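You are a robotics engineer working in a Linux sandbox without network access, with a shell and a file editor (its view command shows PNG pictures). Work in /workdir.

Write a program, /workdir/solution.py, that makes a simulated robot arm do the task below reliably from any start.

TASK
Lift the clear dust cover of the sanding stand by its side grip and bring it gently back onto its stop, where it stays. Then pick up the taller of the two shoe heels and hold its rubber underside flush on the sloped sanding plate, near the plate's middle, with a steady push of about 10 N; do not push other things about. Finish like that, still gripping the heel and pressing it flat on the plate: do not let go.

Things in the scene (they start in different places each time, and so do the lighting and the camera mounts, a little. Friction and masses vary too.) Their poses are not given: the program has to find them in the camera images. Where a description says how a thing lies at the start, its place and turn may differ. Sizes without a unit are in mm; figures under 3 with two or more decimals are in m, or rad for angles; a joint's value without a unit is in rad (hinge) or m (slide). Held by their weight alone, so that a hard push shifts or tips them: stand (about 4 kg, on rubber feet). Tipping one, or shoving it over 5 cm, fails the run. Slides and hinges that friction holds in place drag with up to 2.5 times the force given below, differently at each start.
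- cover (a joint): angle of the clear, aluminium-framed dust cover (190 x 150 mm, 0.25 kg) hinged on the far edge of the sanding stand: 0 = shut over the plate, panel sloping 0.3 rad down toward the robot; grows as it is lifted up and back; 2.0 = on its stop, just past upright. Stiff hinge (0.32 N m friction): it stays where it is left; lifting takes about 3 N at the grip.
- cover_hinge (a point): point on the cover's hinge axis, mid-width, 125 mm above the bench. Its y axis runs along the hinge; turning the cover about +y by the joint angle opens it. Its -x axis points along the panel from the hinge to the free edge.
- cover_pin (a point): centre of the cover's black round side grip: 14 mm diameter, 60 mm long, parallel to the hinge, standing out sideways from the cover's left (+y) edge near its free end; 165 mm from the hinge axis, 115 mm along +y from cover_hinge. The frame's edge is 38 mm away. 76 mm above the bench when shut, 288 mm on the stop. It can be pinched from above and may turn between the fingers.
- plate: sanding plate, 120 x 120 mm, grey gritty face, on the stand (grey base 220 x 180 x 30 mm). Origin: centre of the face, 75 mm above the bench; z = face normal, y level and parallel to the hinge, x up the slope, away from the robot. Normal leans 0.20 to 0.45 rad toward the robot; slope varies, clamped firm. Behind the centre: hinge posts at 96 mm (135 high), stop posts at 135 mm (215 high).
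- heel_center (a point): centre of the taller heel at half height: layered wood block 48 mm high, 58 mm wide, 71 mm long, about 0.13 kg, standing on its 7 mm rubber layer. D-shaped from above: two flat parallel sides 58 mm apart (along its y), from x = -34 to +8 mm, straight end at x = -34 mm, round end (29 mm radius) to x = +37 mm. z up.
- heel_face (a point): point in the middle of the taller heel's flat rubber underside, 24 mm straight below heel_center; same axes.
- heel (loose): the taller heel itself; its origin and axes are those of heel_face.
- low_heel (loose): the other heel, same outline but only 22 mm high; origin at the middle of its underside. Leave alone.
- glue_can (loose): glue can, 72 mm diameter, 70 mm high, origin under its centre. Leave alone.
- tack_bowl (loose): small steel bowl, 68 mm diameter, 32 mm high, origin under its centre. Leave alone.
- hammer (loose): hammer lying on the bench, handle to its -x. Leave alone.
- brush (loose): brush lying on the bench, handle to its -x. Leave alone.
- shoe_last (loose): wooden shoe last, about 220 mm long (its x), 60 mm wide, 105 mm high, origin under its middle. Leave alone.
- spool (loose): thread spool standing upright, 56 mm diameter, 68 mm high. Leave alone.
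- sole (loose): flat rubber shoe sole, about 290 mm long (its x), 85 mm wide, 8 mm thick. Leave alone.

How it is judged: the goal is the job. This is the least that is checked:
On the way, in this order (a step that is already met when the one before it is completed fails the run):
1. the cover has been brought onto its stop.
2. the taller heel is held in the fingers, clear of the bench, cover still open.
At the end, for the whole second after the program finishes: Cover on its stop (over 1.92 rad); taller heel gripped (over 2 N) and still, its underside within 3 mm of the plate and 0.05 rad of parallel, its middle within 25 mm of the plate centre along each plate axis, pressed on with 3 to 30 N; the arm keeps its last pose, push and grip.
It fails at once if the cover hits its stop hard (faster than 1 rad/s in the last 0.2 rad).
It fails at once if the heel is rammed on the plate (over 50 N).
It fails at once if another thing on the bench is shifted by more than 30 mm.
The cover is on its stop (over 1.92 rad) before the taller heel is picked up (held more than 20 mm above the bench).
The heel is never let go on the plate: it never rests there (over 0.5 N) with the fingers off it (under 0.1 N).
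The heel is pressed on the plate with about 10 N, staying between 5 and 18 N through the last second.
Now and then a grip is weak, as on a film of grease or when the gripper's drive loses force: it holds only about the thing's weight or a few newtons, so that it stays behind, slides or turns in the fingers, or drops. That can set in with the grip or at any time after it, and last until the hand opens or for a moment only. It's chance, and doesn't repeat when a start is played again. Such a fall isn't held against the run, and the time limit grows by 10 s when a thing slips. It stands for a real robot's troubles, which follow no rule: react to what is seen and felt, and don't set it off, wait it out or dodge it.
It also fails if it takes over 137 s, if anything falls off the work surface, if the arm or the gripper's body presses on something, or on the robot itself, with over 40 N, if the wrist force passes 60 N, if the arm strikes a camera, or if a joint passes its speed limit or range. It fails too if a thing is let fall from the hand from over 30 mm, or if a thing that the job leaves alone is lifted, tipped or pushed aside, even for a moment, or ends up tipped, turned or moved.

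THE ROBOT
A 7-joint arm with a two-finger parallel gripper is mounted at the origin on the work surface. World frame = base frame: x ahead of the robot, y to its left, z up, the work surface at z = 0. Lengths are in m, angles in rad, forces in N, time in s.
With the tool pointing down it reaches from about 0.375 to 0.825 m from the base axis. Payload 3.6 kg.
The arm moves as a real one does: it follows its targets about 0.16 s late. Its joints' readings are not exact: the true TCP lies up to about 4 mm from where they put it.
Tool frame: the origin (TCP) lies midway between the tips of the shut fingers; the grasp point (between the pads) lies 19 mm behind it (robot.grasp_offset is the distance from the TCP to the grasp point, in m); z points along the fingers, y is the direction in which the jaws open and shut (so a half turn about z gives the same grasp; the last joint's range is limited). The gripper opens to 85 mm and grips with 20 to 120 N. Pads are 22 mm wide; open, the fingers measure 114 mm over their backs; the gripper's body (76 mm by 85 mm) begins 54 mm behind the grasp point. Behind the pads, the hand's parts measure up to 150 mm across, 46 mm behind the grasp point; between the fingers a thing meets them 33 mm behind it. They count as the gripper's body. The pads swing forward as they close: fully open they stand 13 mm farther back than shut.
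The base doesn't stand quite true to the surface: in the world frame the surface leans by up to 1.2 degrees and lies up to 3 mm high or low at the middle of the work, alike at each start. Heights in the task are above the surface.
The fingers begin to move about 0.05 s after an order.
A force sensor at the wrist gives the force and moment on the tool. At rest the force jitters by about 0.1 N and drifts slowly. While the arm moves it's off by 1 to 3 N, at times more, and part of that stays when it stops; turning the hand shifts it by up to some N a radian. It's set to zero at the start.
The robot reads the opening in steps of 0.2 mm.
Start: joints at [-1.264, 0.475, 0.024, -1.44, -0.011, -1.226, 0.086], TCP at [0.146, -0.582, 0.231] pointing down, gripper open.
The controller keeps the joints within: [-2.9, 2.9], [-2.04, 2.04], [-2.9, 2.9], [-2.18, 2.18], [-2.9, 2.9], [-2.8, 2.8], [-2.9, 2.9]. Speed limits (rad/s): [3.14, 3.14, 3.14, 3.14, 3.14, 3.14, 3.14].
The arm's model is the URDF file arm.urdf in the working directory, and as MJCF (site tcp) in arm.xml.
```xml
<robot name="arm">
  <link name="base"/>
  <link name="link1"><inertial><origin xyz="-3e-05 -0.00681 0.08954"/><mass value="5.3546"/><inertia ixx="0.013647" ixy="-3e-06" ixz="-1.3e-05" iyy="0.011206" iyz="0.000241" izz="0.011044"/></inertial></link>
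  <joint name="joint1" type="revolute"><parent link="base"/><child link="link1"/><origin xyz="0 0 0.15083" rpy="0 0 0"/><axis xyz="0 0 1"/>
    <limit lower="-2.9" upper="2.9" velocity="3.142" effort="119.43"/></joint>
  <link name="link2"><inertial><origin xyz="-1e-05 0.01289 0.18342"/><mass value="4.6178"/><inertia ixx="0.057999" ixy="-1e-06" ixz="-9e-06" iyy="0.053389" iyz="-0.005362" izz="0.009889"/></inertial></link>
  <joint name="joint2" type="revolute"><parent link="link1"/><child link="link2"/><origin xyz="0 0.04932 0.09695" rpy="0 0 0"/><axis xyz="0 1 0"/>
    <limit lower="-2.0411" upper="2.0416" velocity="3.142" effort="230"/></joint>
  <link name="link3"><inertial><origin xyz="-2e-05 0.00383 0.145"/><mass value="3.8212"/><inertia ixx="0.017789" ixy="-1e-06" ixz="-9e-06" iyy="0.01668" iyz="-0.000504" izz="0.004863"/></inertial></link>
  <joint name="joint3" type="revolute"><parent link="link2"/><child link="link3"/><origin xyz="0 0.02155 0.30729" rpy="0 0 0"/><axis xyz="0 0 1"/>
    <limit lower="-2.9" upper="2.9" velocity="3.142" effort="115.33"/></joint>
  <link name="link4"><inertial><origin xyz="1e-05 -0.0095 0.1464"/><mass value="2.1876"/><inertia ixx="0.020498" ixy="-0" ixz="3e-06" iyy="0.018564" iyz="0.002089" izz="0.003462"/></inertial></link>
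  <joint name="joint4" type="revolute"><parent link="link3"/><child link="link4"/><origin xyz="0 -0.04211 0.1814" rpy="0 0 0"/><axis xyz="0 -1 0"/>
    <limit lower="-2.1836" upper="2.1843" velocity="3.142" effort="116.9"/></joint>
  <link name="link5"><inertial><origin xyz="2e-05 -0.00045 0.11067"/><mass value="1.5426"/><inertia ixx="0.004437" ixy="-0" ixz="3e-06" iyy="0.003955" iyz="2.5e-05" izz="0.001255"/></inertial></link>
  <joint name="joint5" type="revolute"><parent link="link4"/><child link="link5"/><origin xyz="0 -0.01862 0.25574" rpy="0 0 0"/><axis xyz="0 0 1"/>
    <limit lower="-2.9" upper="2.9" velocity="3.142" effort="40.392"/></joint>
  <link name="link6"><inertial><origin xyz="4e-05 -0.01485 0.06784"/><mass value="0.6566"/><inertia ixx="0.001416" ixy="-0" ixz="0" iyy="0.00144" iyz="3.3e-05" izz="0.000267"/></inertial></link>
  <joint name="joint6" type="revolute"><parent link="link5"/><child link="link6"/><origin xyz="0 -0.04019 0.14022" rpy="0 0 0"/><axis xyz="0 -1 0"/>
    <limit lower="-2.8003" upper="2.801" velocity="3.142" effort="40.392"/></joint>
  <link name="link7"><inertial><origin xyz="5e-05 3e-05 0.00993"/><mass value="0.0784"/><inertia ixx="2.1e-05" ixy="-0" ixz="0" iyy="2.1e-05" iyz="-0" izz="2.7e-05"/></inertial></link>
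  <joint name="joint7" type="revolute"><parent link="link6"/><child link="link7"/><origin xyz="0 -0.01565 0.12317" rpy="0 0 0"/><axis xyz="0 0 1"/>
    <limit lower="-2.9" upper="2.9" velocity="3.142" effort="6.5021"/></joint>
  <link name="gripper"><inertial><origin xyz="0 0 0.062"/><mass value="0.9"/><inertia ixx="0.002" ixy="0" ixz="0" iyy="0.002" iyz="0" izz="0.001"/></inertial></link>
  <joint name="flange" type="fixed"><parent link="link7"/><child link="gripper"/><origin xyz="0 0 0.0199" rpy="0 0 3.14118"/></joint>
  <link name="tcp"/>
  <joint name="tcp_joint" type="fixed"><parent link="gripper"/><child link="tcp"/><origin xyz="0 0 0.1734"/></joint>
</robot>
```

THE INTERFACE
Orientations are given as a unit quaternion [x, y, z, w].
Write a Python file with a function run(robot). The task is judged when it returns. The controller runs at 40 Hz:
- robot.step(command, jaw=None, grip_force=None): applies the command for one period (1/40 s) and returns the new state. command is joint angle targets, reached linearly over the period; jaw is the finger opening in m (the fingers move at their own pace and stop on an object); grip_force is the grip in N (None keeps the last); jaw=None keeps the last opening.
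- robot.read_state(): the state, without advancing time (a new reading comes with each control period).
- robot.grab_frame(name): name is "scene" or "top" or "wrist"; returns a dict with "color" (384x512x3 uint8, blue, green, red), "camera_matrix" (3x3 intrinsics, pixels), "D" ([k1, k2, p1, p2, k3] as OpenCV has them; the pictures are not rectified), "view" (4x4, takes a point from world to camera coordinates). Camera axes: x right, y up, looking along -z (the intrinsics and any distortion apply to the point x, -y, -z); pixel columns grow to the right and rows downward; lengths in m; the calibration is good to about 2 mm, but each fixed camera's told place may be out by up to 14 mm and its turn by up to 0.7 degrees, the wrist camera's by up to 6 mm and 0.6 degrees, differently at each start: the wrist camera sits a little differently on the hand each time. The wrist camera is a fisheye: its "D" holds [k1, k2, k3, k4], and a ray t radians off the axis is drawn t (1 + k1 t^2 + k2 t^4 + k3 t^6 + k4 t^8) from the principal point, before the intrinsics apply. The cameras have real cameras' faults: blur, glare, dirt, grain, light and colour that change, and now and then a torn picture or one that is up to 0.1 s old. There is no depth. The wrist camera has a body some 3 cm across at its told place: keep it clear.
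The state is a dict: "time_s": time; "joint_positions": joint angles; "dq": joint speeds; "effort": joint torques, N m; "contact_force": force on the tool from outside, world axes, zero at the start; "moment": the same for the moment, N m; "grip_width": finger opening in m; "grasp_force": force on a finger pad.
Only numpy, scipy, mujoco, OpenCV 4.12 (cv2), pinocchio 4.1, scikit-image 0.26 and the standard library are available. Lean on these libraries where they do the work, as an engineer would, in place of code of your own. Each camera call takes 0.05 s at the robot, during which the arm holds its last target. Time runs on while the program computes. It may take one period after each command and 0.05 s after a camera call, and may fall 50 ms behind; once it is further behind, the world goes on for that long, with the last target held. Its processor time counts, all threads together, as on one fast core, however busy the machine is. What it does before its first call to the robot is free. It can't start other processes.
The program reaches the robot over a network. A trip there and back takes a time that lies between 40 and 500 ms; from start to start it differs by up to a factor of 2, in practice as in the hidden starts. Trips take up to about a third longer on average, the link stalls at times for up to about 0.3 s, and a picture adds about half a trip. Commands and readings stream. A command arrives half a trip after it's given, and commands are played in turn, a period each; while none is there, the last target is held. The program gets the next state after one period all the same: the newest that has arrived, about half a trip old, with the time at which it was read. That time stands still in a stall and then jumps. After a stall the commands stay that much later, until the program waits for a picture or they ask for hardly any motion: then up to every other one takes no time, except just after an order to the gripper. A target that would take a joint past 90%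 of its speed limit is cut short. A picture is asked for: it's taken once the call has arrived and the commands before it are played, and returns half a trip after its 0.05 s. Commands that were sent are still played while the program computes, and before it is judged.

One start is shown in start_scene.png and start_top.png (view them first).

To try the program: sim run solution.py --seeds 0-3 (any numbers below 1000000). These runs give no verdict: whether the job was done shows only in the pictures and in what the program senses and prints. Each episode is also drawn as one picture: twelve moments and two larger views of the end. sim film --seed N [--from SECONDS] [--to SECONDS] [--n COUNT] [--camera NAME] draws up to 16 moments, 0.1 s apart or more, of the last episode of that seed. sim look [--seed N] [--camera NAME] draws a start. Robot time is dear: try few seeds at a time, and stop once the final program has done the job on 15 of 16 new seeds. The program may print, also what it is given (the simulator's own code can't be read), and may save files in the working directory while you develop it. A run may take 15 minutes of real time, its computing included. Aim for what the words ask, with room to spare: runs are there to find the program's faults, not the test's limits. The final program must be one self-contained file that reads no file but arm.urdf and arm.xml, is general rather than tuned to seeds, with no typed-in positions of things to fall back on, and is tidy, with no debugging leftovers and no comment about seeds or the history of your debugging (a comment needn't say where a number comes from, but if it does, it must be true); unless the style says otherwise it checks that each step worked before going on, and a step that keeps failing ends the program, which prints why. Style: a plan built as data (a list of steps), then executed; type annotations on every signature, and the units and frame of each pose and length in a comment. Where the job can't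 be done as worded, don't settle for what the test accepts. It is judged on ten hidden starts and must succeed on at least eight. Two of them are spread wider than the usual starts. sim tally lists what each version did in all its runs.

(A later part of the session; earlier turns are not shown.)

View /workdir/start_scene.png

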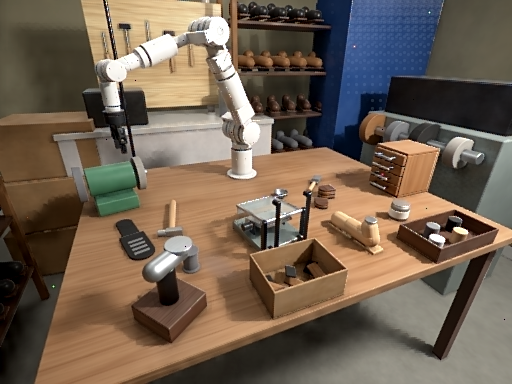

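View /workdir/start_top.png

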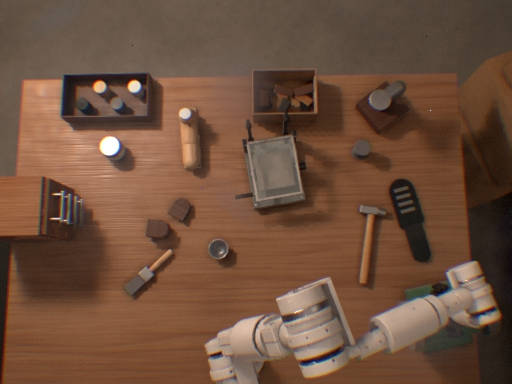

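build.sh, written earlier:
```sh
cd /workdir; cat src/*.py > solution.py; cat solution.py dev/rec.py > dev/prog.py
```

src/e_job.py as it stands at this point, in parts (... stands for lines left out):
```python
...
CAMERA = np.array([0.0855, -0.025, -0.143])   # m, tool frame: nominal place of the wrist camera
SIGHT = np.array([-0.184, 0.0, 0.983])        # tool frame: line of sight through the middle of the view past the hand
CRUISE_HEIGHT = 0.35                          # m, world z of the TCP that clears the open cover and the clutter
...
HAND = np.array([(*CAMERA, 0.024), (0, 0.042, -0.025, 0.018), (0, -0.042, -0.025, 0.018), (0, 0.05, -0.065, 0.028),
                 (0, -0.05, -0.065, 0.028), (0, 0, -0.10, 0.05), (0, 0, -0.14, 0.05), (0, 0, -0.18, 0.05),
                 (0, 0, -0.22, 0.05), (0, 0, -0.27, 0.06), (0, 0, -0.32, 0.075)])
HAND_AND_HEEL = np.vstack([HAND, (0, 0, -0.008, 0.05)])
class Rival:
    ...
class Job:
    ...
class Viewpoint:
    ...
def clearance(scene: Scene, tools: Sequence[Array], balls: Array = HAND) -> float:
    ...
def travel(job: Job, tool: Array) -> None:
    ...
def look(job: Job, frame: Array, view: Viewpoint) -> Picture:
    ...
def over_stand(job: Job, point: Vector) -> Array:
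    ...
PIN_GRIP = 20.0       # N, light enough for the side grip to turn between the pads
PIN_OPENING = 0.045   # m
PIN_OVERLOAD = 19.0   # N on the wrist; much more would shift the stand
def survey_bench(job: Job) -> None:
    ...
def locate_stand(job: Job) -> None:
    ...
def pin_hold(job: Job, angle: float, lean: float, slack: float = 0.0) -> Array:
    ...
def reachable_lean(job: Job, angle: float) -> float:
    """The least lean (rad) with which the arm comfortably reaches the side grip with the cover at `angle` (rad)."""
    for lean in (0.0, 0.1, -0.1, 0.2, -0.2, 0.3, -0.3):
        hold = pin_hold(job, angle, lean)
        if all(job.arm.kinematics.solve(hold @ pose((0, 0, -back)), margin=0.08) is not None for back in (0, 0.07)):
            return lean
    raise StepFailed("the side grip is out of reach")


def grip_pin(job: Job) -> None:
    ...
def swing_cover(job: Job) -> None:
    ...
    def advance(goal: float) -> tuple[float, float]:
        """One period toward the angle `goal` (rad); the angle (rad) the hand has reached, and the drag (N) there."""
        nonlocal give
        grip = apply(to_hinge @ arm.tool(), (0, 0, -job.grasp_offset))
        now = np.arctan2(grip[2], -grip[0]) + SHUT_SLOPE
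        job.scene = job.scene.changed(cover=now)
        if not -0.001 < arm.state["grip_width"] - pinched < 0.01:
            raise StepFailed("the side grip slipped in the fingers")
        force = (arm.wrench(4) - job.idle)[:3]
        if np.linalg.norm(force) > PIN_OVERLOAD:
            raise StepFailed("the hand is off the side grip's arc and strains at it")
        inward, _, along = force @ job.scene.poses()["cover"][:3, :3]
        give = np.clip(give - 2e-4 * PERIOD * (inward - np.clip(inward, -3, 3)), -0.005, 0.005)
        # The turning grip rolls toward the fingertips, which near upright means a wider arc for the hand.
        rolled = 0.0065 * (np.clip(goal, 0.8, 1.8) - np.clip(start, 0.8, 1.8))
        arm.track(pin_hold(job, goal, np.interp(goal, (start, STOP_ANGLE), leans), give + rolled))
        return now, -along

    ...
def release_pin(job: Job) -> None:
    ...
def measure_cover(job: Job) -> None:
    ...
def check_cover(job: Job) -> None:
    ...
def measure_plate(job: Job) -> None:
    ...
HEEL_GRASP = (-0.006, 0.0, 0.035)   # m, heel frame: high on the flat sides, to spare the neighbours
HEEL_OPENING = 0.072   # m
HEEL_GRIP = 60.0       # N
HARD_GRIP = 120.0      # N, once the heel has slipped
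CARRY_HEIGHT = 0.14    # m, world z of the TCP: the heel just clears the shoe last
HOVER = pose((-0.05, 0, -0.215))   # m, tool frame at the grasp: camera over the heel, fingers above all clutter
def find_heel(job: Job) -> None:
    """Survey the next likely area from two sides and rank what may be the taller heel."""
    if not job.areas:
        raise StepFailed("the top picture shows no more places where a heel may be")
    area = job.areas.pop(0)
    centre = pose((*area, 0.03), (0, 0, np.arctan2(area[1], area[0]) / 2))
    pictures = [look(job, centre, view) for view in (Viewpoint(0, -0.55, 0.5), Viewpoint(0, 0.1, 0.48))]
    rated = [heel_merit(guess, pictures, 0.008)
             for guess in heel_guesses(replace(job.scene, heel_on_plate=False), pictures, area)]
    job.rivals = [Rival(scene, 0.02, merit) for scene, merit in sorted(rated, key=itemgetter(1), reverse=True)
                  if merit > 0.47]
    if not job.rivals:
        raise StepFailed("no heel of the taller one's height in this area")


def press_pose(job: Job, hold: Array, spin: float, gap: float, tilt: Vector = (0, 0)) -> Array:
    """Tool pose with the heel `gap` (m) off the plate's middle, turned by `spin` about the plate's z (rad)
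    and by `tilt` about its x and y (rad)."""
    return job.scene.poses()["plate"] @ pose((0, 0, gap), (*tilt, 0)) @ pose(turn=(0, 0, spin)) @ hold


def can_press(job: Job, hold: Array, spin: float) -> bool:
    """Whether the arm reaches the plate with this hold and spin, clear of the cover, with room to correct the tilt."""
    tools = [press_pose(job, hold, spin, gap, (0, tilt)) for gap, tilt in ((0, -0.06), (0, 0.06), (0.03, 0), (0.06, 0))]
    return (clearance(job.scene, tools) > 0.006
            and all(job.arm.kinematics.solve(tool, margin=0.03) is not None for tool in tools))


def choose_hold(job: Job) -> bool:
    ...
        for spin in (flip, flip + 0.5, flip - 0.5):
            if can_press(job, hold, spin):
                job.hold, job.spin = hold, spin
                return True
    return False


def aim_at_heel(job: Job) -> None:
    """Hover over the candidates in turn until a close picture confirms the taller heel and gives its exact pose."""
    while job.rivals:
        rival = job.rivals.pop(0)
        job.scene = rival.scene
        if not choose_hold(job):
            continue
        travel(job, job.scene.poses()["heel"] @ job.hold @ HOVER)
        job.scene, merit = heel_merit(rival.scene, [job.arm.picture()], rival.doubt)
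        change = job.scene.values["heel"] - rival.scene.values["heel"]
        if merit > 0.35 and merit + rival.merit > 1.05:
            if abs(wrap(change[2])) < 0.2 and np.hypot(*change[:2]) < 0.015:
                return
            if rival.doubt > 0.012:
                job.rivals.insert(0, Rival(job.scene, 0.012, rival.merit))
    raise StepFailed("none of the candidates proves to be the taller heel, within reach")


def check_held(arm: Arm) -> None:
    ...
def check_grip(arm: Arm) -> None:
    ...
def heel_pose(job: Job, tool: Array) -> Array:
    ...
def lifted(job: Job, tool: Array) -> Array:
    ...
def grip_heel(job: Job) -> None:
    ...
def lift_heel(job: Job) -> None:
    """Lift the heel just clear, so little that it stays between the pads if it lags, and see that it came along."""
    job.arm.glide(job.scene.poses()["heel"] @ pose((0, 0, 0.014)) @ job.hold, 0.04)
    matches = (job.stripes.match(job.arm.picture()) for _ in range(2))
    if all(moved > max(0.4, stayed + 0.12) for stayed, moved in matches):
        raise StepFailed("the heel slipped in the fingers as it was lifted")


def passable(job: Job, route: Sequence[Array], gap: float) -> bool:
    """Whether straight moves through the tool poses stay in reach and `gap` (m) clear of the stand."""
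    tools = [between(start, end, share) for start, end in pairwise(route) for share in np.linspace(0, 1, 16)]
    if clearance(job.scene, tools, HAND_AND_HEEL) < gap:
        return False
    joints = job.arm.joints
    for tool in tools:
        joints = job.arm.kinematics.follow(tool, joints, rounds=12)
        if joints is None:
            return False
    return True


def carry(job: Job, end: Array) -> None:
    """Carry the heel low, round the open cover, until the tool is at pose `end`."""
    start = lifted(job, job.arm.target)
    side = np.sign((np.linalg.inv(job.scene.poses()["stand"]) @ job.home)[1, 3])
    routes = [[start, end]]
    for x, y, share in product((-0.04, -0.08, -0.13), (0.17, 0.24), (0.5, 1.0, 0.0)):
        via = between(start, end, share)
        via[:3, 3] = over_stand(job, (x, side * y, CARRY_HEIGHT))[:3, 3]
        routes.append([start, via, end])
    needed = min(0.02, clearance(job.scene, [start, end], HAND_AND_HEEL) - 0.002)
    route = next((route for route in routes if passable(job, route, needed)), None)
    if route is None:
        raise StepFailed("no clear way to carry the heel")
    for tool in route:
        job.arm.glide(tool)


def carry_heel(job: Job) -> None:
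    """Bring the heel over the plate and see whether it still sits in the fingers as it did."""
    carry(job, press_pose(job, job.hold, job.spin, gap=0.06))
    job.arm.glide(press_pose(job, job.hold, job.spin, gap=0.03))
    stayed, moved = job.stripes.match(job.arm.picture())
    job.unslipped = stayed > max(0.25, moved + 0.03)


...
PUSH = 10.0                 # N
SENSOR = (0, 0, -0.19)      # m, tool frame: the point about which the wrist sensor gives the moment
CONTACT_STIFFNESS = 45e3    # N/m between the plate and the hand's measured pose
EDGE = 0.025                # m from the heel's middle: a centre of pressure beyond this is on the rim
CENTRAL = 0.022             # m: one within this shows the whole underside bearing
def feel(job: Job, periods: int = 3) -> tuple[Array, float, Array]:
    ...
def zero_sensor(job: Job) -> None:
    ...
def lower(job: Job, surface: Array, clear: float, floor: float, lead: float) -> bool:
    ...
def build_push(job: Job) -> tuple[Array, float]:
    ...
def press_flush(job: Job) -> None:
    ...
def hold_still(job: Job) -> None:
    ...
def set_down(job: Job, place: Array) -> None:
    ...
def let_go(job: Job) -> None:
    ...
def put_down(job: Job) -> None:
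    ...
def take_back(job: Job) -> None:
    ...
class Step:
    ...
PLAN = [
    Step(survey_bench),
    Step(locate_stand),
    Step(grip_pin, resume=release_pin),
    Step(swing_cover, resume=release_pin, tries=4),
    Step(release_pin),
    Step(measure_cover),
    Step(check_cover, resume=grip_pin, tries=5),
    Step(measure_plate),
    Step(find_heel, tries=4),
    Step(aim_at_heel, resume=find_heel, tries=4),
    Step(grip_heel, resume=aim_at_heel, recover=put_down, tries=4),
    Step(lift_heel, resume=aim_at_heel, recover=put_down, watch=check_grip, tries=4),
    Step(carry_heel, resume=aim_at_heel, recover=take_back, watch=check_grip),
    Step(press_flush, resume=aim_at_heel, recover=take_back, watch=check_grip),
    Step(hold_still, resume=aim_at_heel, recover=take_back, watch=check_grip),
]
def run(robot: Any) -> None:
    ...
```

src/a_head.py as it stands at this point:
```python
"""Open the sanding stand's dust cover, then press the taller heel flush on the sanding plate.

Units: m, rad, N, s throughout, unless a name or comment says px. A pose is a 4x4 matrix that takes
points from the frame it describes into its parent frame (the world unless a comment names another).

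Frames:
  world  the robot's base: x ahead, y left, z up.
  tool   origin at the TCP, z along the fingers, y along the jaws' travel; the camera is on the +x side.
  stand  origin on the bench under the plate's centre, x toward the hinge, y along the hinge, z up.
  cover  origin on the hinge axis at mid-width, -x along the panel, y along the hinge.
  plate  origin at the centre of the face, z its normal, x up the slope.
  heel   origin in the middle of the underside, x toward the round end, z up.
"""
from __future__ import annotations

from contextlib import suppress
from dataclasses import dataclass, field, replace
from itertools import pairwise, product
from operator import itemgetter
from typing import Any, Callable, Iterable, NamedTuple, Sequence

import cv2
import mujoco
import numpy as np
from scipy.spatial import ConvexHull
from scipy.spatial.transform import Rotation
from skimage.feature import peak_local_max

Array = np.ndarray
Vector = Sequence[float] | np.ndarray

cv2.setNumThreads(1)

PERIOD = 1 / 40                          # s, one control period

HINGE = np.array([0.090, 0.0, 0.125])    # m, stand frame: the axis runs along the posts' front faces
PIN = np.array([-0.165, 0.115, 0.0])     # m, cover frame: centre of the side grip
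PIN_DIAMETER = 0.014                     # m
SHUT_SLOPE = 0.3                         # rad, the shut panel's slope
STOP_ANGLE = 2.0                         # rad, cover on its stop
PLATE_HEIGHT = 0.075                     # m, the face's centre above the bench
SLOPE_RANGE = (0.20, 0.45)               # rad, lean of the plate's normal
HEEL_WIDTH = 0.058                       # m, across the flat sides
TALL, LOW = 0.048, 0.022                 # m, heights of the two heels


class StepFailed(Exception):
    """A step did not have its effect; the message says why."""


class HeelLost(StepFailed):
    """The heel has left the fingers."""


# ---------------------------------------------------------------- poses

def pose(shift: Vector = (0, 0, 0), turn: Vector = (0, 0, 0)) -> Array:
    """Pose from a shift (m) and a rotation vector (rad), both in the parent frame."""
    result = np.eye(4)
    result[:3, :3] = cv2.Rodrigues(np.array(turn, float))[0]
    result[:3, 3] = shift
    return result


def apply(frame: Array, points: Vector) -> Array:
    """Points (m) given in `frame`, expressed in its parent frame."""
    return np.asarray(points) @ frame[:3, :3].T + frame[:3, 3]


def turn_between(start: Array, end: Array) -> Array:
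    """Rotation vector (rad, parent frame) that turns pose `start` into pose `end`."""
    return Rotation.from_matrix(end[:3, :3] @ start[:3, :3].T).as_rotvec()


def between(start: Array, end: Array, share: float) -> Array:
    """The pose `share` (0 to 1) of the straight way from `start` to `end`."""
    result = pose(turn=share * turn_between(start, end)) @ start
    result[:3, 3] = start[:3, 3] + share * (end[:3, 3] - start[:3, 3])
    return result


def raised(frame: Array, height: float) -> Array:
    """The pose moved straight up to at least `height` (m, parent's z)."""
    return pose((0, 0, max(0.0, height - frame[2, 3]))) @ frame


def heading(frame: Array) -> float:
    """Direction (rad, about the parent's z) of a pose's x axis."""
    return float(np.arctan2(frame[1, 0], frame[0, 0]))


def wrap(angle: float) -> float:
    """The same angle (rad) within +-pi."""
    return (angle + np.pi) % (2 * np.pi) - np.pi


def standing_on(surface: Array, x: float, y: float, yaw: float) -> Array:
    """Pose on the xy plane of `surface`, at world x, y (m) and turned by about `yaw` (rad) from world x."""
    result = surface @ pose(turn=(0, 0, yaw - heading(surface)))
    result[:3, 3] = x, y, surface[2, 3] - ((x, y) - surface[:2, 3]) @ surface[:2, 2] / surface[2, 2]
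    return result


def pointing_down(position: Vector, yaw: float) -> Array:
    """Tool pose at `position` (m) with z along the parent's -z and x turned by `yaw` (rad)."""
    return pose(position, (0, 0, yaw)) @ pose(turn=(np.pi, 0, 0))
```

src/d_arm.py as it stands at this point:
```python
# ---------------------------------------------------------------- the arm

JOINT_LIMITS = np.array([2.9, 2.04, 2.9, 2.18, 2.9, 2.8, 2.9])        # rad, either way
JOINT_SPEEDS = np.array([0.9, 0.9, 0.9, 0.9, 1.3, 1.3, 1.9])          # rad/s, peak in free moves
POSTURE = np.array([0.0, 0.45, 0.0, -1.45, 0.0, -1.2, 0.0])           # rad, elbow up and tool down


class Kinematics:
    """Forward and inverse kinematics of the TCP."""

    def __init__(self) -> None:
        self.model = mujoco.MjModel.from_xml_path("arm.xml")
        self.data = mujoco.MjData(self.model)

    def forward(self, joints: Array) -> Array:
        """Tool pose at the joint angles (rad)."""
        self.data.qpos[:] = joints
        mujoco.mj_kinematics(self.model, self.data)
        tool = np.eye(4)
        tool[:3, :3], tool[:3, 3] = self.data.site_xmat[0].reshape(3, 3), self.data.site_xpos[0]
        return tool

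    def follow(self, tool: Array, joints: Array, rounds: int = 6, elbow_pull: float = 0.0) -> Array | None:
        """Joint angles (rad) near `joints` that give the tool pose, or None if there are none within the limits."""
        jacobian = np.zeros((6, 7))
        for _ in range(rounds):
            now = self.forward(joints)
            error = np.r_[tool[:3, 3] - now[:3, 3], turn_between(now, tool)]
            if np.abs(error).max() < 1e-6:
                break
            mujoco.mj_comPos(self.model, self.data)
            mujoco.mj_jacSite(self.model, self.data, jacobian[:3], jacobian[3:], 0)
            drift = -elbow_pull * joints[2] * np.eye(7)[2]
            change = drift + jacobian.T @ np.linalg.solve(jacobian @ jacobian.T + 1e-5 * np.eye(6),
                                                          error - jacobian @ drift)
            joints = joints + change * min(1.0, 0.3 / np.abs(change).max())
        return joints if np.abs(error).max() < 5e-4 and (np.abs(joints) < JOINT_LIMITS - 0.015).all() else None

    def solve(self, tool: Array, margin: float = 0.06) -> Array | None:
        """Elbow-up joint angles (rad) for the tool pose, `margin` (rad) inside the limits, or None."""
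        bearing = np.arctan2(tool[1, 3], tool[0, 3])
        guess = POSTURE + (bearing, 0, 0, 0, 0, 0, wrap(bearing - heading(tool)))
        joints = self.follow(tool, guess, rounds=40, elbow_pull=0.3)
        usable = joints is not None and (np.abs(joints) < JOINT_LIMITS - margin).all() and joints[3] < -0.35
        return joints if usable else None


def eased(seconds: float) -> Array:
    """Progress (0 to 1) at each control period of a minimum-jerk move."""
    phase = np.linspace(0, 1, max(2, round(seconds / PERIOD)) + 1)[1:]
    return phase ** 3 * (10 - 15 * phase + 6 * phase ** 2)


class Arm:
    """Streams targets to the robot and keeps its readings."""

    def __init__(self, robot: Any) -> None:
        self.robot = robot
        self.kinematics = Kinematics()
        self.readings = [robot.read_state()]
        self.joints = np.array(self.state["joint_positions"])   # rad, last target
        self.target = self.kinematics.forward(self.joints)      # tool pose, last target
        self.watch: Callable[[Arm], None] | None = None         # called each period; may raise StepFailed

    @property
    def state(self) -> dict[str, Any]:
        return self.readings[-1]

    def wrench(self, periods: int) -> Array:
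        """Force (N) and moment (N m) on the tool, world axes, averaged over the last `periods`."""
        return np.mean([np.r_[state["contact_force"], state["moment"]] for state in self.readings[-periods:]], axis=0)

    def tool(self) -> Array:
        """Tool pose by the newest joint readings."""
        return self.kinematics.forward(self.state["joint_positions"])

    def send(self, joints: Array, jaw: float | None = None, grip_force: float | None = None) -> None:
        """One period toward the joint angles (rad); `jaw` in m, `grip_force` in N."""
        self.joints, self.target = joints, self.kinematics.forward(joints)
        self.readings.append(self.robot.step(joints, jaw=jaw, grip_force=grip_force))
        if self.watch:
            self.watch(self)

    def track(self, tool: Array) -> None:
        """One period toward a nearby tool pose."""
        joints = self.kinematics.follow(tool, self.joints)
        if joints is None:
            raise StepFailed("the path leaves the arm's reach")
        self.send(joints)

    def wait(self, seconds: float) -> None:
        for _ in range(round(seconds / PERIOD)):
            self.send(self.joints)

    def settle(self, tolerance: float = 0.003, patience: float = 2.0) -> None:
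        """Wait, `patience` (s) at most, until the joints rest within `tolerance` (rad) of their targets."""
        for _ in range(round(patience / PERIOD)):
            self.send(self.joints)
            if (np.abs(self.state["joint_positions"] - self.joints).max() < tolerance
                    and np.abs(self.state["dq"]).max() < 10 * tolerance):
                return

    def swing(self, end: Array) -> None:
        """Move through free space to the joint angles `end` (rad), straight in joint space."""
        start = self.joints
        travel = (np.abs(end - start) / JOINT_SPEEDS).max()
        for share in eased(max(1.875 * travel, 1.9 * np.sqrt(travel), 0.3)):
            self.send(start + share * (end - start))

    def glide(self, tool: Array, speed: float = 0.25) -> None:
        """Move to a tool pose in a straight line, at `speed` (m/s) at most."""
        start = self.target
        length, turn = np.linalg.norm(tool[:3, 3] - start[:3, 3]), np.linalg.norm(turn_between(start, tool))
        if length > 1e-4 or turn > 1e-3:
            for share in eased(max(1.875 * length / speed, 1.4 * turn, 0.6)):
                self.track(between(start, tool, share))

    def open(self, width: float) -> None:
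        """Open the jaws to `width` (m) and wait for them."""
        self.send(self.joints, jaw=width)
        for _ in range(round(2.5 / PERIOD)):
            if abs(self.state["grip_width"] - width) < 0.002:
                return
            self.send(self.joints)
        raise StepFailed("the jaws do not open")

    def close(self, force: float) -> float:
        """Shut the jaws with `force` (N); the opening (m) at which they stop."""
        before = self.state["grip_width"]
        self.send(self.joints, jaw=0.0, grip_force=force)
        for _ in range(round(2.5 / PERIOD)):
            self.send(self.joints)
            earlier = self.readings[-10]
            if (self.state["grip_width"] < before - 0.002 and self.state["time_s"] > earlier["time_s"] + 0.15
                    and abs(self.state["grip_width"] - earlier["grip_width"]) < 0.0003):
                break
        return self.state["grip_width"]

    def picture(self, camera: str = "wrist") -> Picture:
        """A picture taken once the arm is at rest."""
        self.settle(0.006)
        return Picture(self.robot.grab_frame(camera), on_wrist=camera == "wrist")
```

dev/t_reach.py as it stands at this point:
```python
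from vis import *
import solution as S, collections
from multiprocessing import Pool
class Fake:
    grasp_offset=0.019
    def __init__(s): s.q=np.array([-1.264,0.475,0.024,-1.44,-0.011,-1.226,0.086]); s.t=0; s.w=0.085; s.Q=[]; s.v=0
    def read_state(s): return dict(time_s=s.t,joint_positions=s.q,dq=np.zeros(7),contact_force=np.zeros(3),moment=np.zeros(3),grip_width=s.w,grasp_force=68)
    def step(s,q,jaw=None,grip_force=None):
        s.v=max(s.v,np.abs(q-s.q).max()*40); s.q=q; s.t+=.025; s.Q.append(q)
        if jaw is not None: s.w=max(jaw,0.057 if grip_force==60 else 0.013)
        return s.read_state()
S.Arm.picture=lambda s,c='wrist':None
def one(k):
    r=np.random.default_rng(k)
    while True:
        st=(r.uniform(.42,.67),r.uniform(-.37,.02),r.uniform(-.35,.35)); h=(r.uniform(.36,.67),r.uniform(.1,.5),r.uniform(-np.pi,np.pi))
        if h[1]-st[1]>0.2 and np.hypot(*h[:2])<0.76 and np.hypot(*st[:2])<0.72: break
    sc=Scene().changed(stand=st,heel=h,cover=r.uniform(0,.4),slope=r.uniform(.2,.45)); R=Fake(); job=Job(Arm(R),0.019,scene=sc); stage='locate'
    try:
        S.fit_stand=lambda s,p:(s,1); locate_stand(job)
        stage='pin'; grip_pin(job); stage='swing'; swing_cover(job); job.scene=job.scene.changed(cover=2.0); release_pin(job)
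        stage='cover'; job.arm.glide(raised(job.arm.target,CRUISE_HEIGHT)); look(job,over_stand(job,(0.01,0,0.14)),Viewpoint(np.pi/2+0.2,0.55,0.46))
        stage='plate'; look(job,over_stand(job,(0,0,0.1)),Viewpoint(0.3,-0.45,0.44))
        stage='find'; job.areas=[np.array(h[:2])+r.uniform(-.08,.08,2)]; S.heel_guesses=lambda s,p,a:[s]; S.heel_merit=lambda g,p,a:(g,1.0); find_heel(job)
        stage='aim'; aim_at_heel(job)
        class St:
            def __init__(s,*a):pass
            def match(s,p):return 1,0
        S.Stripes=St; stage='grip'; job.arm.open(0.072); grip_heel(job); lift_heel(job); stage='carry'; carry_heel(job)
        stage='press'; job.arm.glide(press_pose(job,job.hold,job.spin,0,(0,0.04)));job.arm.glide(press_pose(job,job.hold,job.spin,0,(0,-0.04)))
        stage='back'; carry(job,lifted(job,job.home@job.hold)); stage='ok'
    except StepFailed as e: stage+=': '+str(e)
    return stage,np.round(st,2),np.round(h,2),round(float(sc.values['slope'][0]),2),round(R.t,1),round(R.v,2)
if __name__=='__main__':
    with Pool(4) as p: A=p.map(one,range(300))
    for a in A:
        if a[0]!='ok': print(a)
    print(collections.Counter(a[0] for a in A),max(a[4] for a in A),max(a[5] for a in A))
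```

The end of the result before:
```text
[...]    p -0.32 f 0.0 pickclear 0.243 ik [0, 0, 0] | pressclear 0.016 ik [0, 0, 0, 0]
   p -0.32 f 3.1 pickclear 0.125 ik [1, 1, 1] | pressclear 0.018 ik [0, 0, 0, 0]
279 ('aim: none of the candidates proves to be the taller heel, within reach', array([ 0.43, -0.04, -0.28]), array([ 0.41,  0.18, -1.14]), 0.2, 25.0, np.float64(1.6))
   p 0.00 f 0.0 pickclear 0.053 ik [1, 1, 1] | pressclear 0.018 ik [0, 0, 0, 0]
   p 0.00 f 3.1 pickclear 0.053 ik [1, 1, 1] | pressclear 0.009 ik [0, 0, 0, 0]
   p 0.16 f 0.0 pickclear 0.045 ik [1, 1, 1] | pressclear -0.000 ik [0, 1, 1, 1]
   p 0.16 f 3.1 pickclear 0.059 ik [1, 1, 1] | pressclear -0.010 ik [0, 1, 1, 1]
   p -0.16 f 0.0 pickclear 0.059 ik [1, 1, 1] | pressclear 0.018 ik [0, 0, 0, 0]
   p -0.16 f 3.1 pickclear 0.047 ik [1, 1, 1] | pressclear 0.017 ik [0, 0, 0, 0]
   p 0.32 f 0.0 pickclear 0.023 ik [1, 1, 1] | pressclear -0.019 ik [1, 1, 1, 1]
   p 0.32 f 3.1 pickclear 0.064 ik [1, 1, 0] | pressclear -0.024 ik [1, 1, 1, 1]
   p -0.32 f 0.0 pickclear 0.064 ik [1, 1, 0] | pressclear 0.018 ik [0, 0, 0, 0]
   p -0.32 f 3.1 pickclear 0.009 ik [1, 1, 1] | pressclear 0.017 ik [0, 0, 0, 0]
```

```bash
cd /workdir && python3 - <<'E'
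p='src/e_job.py'; s=open(p).read()
def rep(a,b):
    global s
    assert s.count(a)==1,a
    s=s.replace(a,b)
cut=lambda a,b:s[s.index(a):s.index(b)]
rep('(0.0, 0.1, -0.1, 0.2, -0.2, 0.3, -0.3):','(0.0, 0.1, -0.1, 0.2, -0.2, 0.3, -0.3, 0.4, 0.5):')
rep('''    centre = pose((*area, 0.03), (0, 0, np.arctan2(area[1], area[0]) / 2))
''','''    aim = area * min(1.0, (MID_REACH + 0.05) / np.hypot(*area))
    centre = pose((*aim, 0.03), (0, 0, np.arctan2(area[1], area[0]) / 2))
''')
rep(cut('def can_press','def aim_at_heel'),'''def can_press(job: Job, hold: Array, spin: float, pick: Array, gap: float) -> bool:
    """Whether the arm, coming from the joint angles `pick` (rad), reaches the plate with this hold and spin,
    `gap` (m) clear of the cover and with room to correct the tilt."""
    tools = [press_pose(job, hold, spin, height, (0, tilt))
             for height, tilt in ((0, -0.05), (0, 0.05), (0.03, 0), (0.06, 0))]
    if clearance(job.scene, tools) < gap:
        return False
    solutions = (job.arm.kinematics.solve(tool, margin=0.03) for tool in tools)
    # The hand turns the short way round, so the last joint's range must lie that way.
    return all(joints is not None and abs((joints - pick)[0] - (joints - pick)[6]) < 3.0 for joints in solutions)


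def choose_hold(job: Job) -> bool:
    """Choose a grip on the heel's flat sides with both the pick and the press in reach and clear, if there is one."""
    poses = job.scene.poses()
    toward = poses["stand"][:2, 3] - poses["heel"][:2, 3]
    # The camera's side of the hand best faces the stand, the one tall thing whose shape is known.
    off_course = abs(wrap(heading(poses["heel"]) - 0.7 * np.arctan2(toward[1], toward[0])))
    flips = (0.0, np.pi) if off_course < np.pi / 2 else (np.pi, 0.0)
    pitches = 0.0, 0.08, -0.08, 0.16, -0.16, 0.24, -0.24, 0.32, -0.32, 0.4
    for gap, pitch, flip in product((0.008, 0.003), pitches, flips):
        hold = (pose(HEEL_GRASP, (0, 0, flip)) @ pose(turn=(0, pitch, 0)) @ pointing_down((0, 0, 0), 0)
                @ pose((0, 0, job.grasp_offset)))
        grasp = poses["heel"] @ hold
        way = [grasp @ HOVER, pose(0.18 * poses["heel"][:3, 2]) @ grasp, grasp]
        solutions = [job.arm.kinematics.solve(tool, margin=0.04) for tool in way]
        if any(joints is None for joints in solutions) or clearance(job.scene, along(way, 6)) < gap:
            continue
        for spin in (flip, flip + 0.5, flip - 0.5):
            if can_press(job, hold, spin, solutions[-1], gap):
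                job.hold, job.spin = hold, spin
                return True
    return False


''')
rep(cut('def passable','def carry_heel'),'''def passable(job: Job, route: Sequence[Array], gap: float) -> bool:
    """Whether straight moves through the tool poses stay in reach and `gap` (m) clear of the stand."""
    tools, joints = along(route, 16), job.arm.joints
    for tool in tools:
        joints = job.arm.kinematics.follow(tool, joints, rounds=12, margin=0.02)
        if joints is None:
            return False
    return clearance(job.scene, tools, HAND_AND_HEEL) >= gap


def carry(job: Job, end: Array) -> None:
    """Carry the heel, as low as reach allows, round the open cover until the tool is at pose `end`."""
    start = lifted(job, job.arm.target)
    side = np.sign((np.linalg.inv(job.scene.poses()["stand"]) @ job.home)[1, 3])
    routes = [[start, end]]
    for rise, x, y, share in product((0, 0.06, 0.14), (-0.04, 0.0, -0.08, -0.13), (0.17, 0.24), (0.5, 1.0, 0.0)):
        via = between(start, end, share)
        via[:3, 3] = over_stand(job, (x, side * y, CARRY_HEIGHT + rise))[:3, 3]
        routes.append([start, via, end])
    most = min(0.02, clearance(job.scene, [start, end], HAND_AND_HEEL) - 0.002)
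    route = next((route for gap, route in product((most, min(most, 0.004)), routes) if passable(job, route, gap)), None)
    if route is None:
        raise StepFailed("no clear way to carry the heel")
    for tool in route:
        job.arm.glide(tool)


''')
rep('''        inward, _, along = force''','''        inward, _, onward = force''')
rep('return now, -along','return now, -onward')
open(p,'w').write(s)
p='src/a_head.py'; s=open(p).read()
rep('''def raised(''','''def along(route: Sequence[Array], count: int) -> list[Array]:
    """`count` poses on each straight leg between the poses of `route`."""
    return [between(start, end, share) for start, end in pairwise(route) for share in np.linspace(0, 1, count)]


def raised(''')
s=s.replace('def along(','def sampled(')
open(p,'w').write(s)
p='src/e_job.py'; s=open(p).read(); s=s.replace('along(way, 6)','sampled(way, 6)').replace('along(route, 16)','sampled(route, 16)'); open(p,'w').write(s)
p='src/d_arm.py'; s=open(p).read()
rep('''    def follow(self, tool: Array, joints: Array, rounds: int = 6, elbow_pull: float = 0.0) -> Array | None:
        """Joint angles (rad) near `joints` that give the tool pose, or None if there are none within the limits."""''','''    def follow(self, tool: Array, joints: Array, rounds: int = 6, margin: float = 0.012,
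               elbow_pull: float = 0.0) -> Array | None:
        """Joint angles (rad) near `joints` that give the tool pose, `margin` (rad) inside the limits, or None."""''')
rep('JOINT_LIMITS - 0.015','JOINT_LIMITS - margin')
rep('''rounds=40, elbow_pull=0.3)
        usable = joints is not None and (np.abs(joints) < JOINT_LIMITS - margin).all() and joints[3] < -0.35
        return joints if usable else None''','''rounds=40, margin=margin, elbow_pull=0.3)
        return joints if joints is not None and joints[3] < -0.35 else None''')
open(p,'w').write(s)
E
sh dev/build.sh; sed -i 's/range(300)/range(500)/' dev/t_reach.py; time python3 dev/t_reach.py
```

```text
('aim: none of the candidates proves to be the taller heel, within reach', array([ 0.42, -0.03, -0.18]), array([0.56, 0.29, 1.81]), 0.42, 26.1, np.float64(1.53))
('aim: none of the candidates proves to be the taller heel, within reach', array([ 0.42, -0.09, -0.12]), array([0.65, 0.14, 1.05]), 0.37, 26.2, np.float64(1.38))
('back: no clear way to carry the heel', array([ 0.57, -0.05, -0.27]), array([ 0.48,  0.17, -2.13]), 0.44, 37.8, np.float64(1.89))
('aim: none of the candidates proves to be the taller heel, within reach', array([ 0.5 , -0.26, -0.13]), array([ 0.36,  0.11, -1.71]), 0.43, 26.3, np.float64(1.41))
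('back: no clear way to carry the heel', array([ 0.49, -0.11,  0.14]), array([0.5 , 0.29, 1.51]), 0.44, 38.3, np.float64(2.44))
('aim: the way there is out of reach', array([ 0.6 , -0.31, -0.05]), array([0.58, 0.34, 0.91]), 0.33, 28.5, np.float64(1.37))
('aim: none of the candidates proves to be the taller heel, within reach', array([ 0.42, -0.01,  0.2 ]), array([0.46, 0.37, 1.46]), 0.23, 27.5, np.float64(1.44))
('carry: no clear way to carry the heel', array([0.45, 0.01, 0.35]), array([0.66, 0.35, 3.13]), 0.34, 34.3, np.float64(1.89))
('back: no clear way to carry the heel', array([ 0.54, -0.18, -0.23]), array([ 0.48,  0.44, -0.97]), 0.44, 40.5, np.float64(1.67))
("press: the path leaves the arm's reach", array([ 0.54, -0.03,  0.23]), array([ 0.65,  0.22, -1.08]), 0.39, 38.9, np.float64(1.64))
('aim: none of the candidates proves to be the taller heel, within reach', array([ 0.43, -0.09, -0.3 ]), array([ 0.63,  0.32, -2.43]), 0.37, 27.3, np.float64(1.52))
('back: no clear way to carry the heel', array([ 0.58, -0.11,  0.11]), array([ 0.64,  0.19, -2.39]), 0.41, 38.6, np.float64(2.16))
("press: the path leaves the arm's reach", array([ 0.5 , -0.18, -0.16]), array([ 0.44,  0.33, -1.96]), 0.32, 40.4, np.float64(2.25))
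("press: the path leaves the arm's reach", array([ 0.48, -0.27, -0.22]), array([0.67, 0.28, 1.33]), 0.43, 39.4, np.float64(1.9))
('back: no clear way to carry the heel', array([ 0.53, -0.21, -0.31]), array([ 0.46,  0.23, -0.97]), 0.45, 37.6, np.float64(1.55))
('aim: none of the candidates proves to be the taller heel, within reach', array([ 0.42, -0.01, -0.19]), array([ 0.4,  0.3, -1.3]), 0.22, 26.0, np.float64(1.56))
('aim: none of the candidates proves to be the taller heel, within reach', array([ 0.43, -0.06,  0.23]), array([ 0.6 ,  0.24, -2.57]), 0.29, 28.4, np.float64(1.51))
("press: the path leaves the arm's reach", array([0.53, 0.01, 0.1 ]), array([ 0.62,  0.33, -1.44]), 0.32, 39.3, np.float64(1.81))
('aim: none of the candidates proves to be the taller heel, within reach', array([ 0.42, -0.  ,  0.03]), array([0.61, 0.4 , 0.36]), 0.33, 27.4, np.float64(1.38))
('back: no clear way to carry the heel', array([0.56, 0.01, 0.2 ]), array([ 0.57,  0.24, -0.47]), 0.4, 37.3, np.float64(1.52))
("press: the path leaves the arm's reach", array([ 0.55, -0.08,  0.12]), array([ 0.46,  0.22, -1.13]), 0.44, 37.2, np.float64(1.87))
('aim: none of the candidates proves to be the taller heel, within reach', array([ 0.42, -0.12, -0.07]), array([0.48, 0.29, 1.92]), 0.32, 27.5, np.float64(1.43))
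('aim: none of the candidates proves to be the taller heel, within reach', array([ 0.42, -0.05,  0.11]), array([0.52, 0.35, 1.96]), 0.25, 28.7, np.float64(1.45))
('carry: no clear way to carry the heel', array([0.54, 0.  , 0.3 ]), array([0.66, 0.22, 0.28]), 0.35, 32.4, np.float64(1.62))
('aim: none of the candidates proves to be the taller heel, within reach', array([ 0.43, -0.01,  0.26]), array([0.43, 0.29, 1.11]), 0.21, 26.4, np.float64(1.49))
Counter({'ok': 475, 'aim: none of the candidates proves to be the taller heel, within reach': 11, 'back: no clear way to carry the heel': 6, "press: the path leaves the arm's reach": 5, 'carry: no clear way to carry the heel': 2, 'aim: the way there is out of reach': 1}) 54.6 2.78

real	1m52.294s
user	7m18.142s
sys	0m0.343s
```

```bash
cd /workdir && python3 - <<'E'
p='src/e_job.py'; s=open(p).read()
def rep(a,b):
    global s
    assert s.count(a)==1,a
    s=s.replace(a,b)
rep('''pick: Array, gap: float) -> bool:
    """Whether the arm, coming from the joint angles `pick` (rad), reaches the plate with this hold and spin,
    `gap` (m) clear of the cover and with room to correct the tilt."""''','''pick: Array, gap: float, margin: float) -> bool:
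    """Whether the arm, coming from the joint angles `pick` (rad), reaches the plate with this hold and spin and room
    to correct the tilt, `gap` (m) clear of the cover and `margin` (rad) inside its joints' limits."""''')
rep('solve(tool, margin=0.03) for tool in tools','solve(tool, margin) for tool in tools')
rep('''    for gap, pitch, flip in product((0.008, 0.003), pitches, flips):''','''    for (gap, margin), pitch, flip in product(((0.008, 0.09), (0.008, 0.05), (0.003, 0.025)), pitches, flips):''')
rep('solve(tool, margin=0.04) for tool in way','solve(tool) for tool in way')
rep('solutions[-1], gap)','solutions[-1], gap, margin)')
open(p,'w').write(s)
p='src/d_arm.py'; s=open(p).read()
rep('margin: float = 0.06','margin: float = 0.045')
open(p,'w').write(s)
E
sh dev/build.sh; sed -i 's/r.uniform(.42,.67)/r.uniform(.44,.67)/; s/r.uniform(.36,.67)/r.uniform(.38,.67)/' dev/t_reach.py
python3 - <<'E'
s=open('/workdir/dev/t_reach.py').read()
s=s.replace("stage='aim'; aim_at_heel(job)","stage='aim'; t0=time.process_time(); aim_at_heel(job); T[0]=time.process_time()-t0").replace("def one(k):","def one(k):\n    T=[0,0]").replace("round(R.v,2)\n","round(R.v,2),round(T[0],1),round(float(np.arcsin(job.hold[0,2]*np.cos(job.spin))),2)\n").replace("max(a[5] for a in A))","max(a[5] for a in A),np.percentile([a[6] for a in A],[50,90,100]),collections.Counter(round(abs(a[7]),1) for a in A))")
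open('/workdir/dev/t_reach.py','w').write(s)
E
time python3 dev/t_reach.py
```

```text
('aim: none of the candidates proves to be the taller heel, within reach', array([ 0.44, -0.03, -0.18]), array([0.57, 0.29, 1.81]), 0.42, 26.1, np.float64(1.55), 0, 0.0)
('aim: none of the candidates proves to be the taller heel, within reach', array([ 0.45, -0.09, -0.3 ]), array([ 0.63,  0.32, -2.43]), 0.37, 27.2, np.float64(1.54), 0, 0.0)
('back: no clear way to carry the heel', array([ 0.49, -0.27, -0.22]), array([0.67, 0.28, 1.33]), 0.43, 39.4, np.float64(1.9), 0.0, -0.0)
('aim: none of the candidates proves to be the taller heel, within reach', array([ 0.44, -0.  ,  0.03]), array([0.61, 0.4 , 0.36]), 0.33, 27.2, np.float64(1.43), 0, 0.0)
("press: the path leaves the arm's reach", array([ 0.56, -0.08,  0.12]), array([ 0.48,  0.22, -1.13]), 0.44, 37.1, np.float64(1.7), 0.0, 0.0)
('carry: no clear way to carry the heel', array([0.55, 0.  , 0.3 ]), array([0.66, 0.22, 0.28]), 0.35, 32.7, np.float64(1.64), 0.1, -0.24)
("press: the path leaves the arm's reach", array([ 0.45, -0.01,  0.26]), array([0.45, 0.29, 1.11]), 0.21, 40.5, np.float64(1.9), 0.4, -0.14)
Counter({'ok': 493, 'aim: none of the candidates proves to be the taller heel, within reach': 3, "press: the path leaves the arm's reach": 2, 'back: no clear way to carry the heel': 1, 'carry: no clear way to carry the heel': 1}) 54.5 2.68 [0.  0.1 1.4] Counter({0.0: 392, 0.2: 47, 0.1: 46, 0.3: 14, 0.4: 1})

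real	1m58.420s
user	7m27.752s
sys	0m0.303s
```

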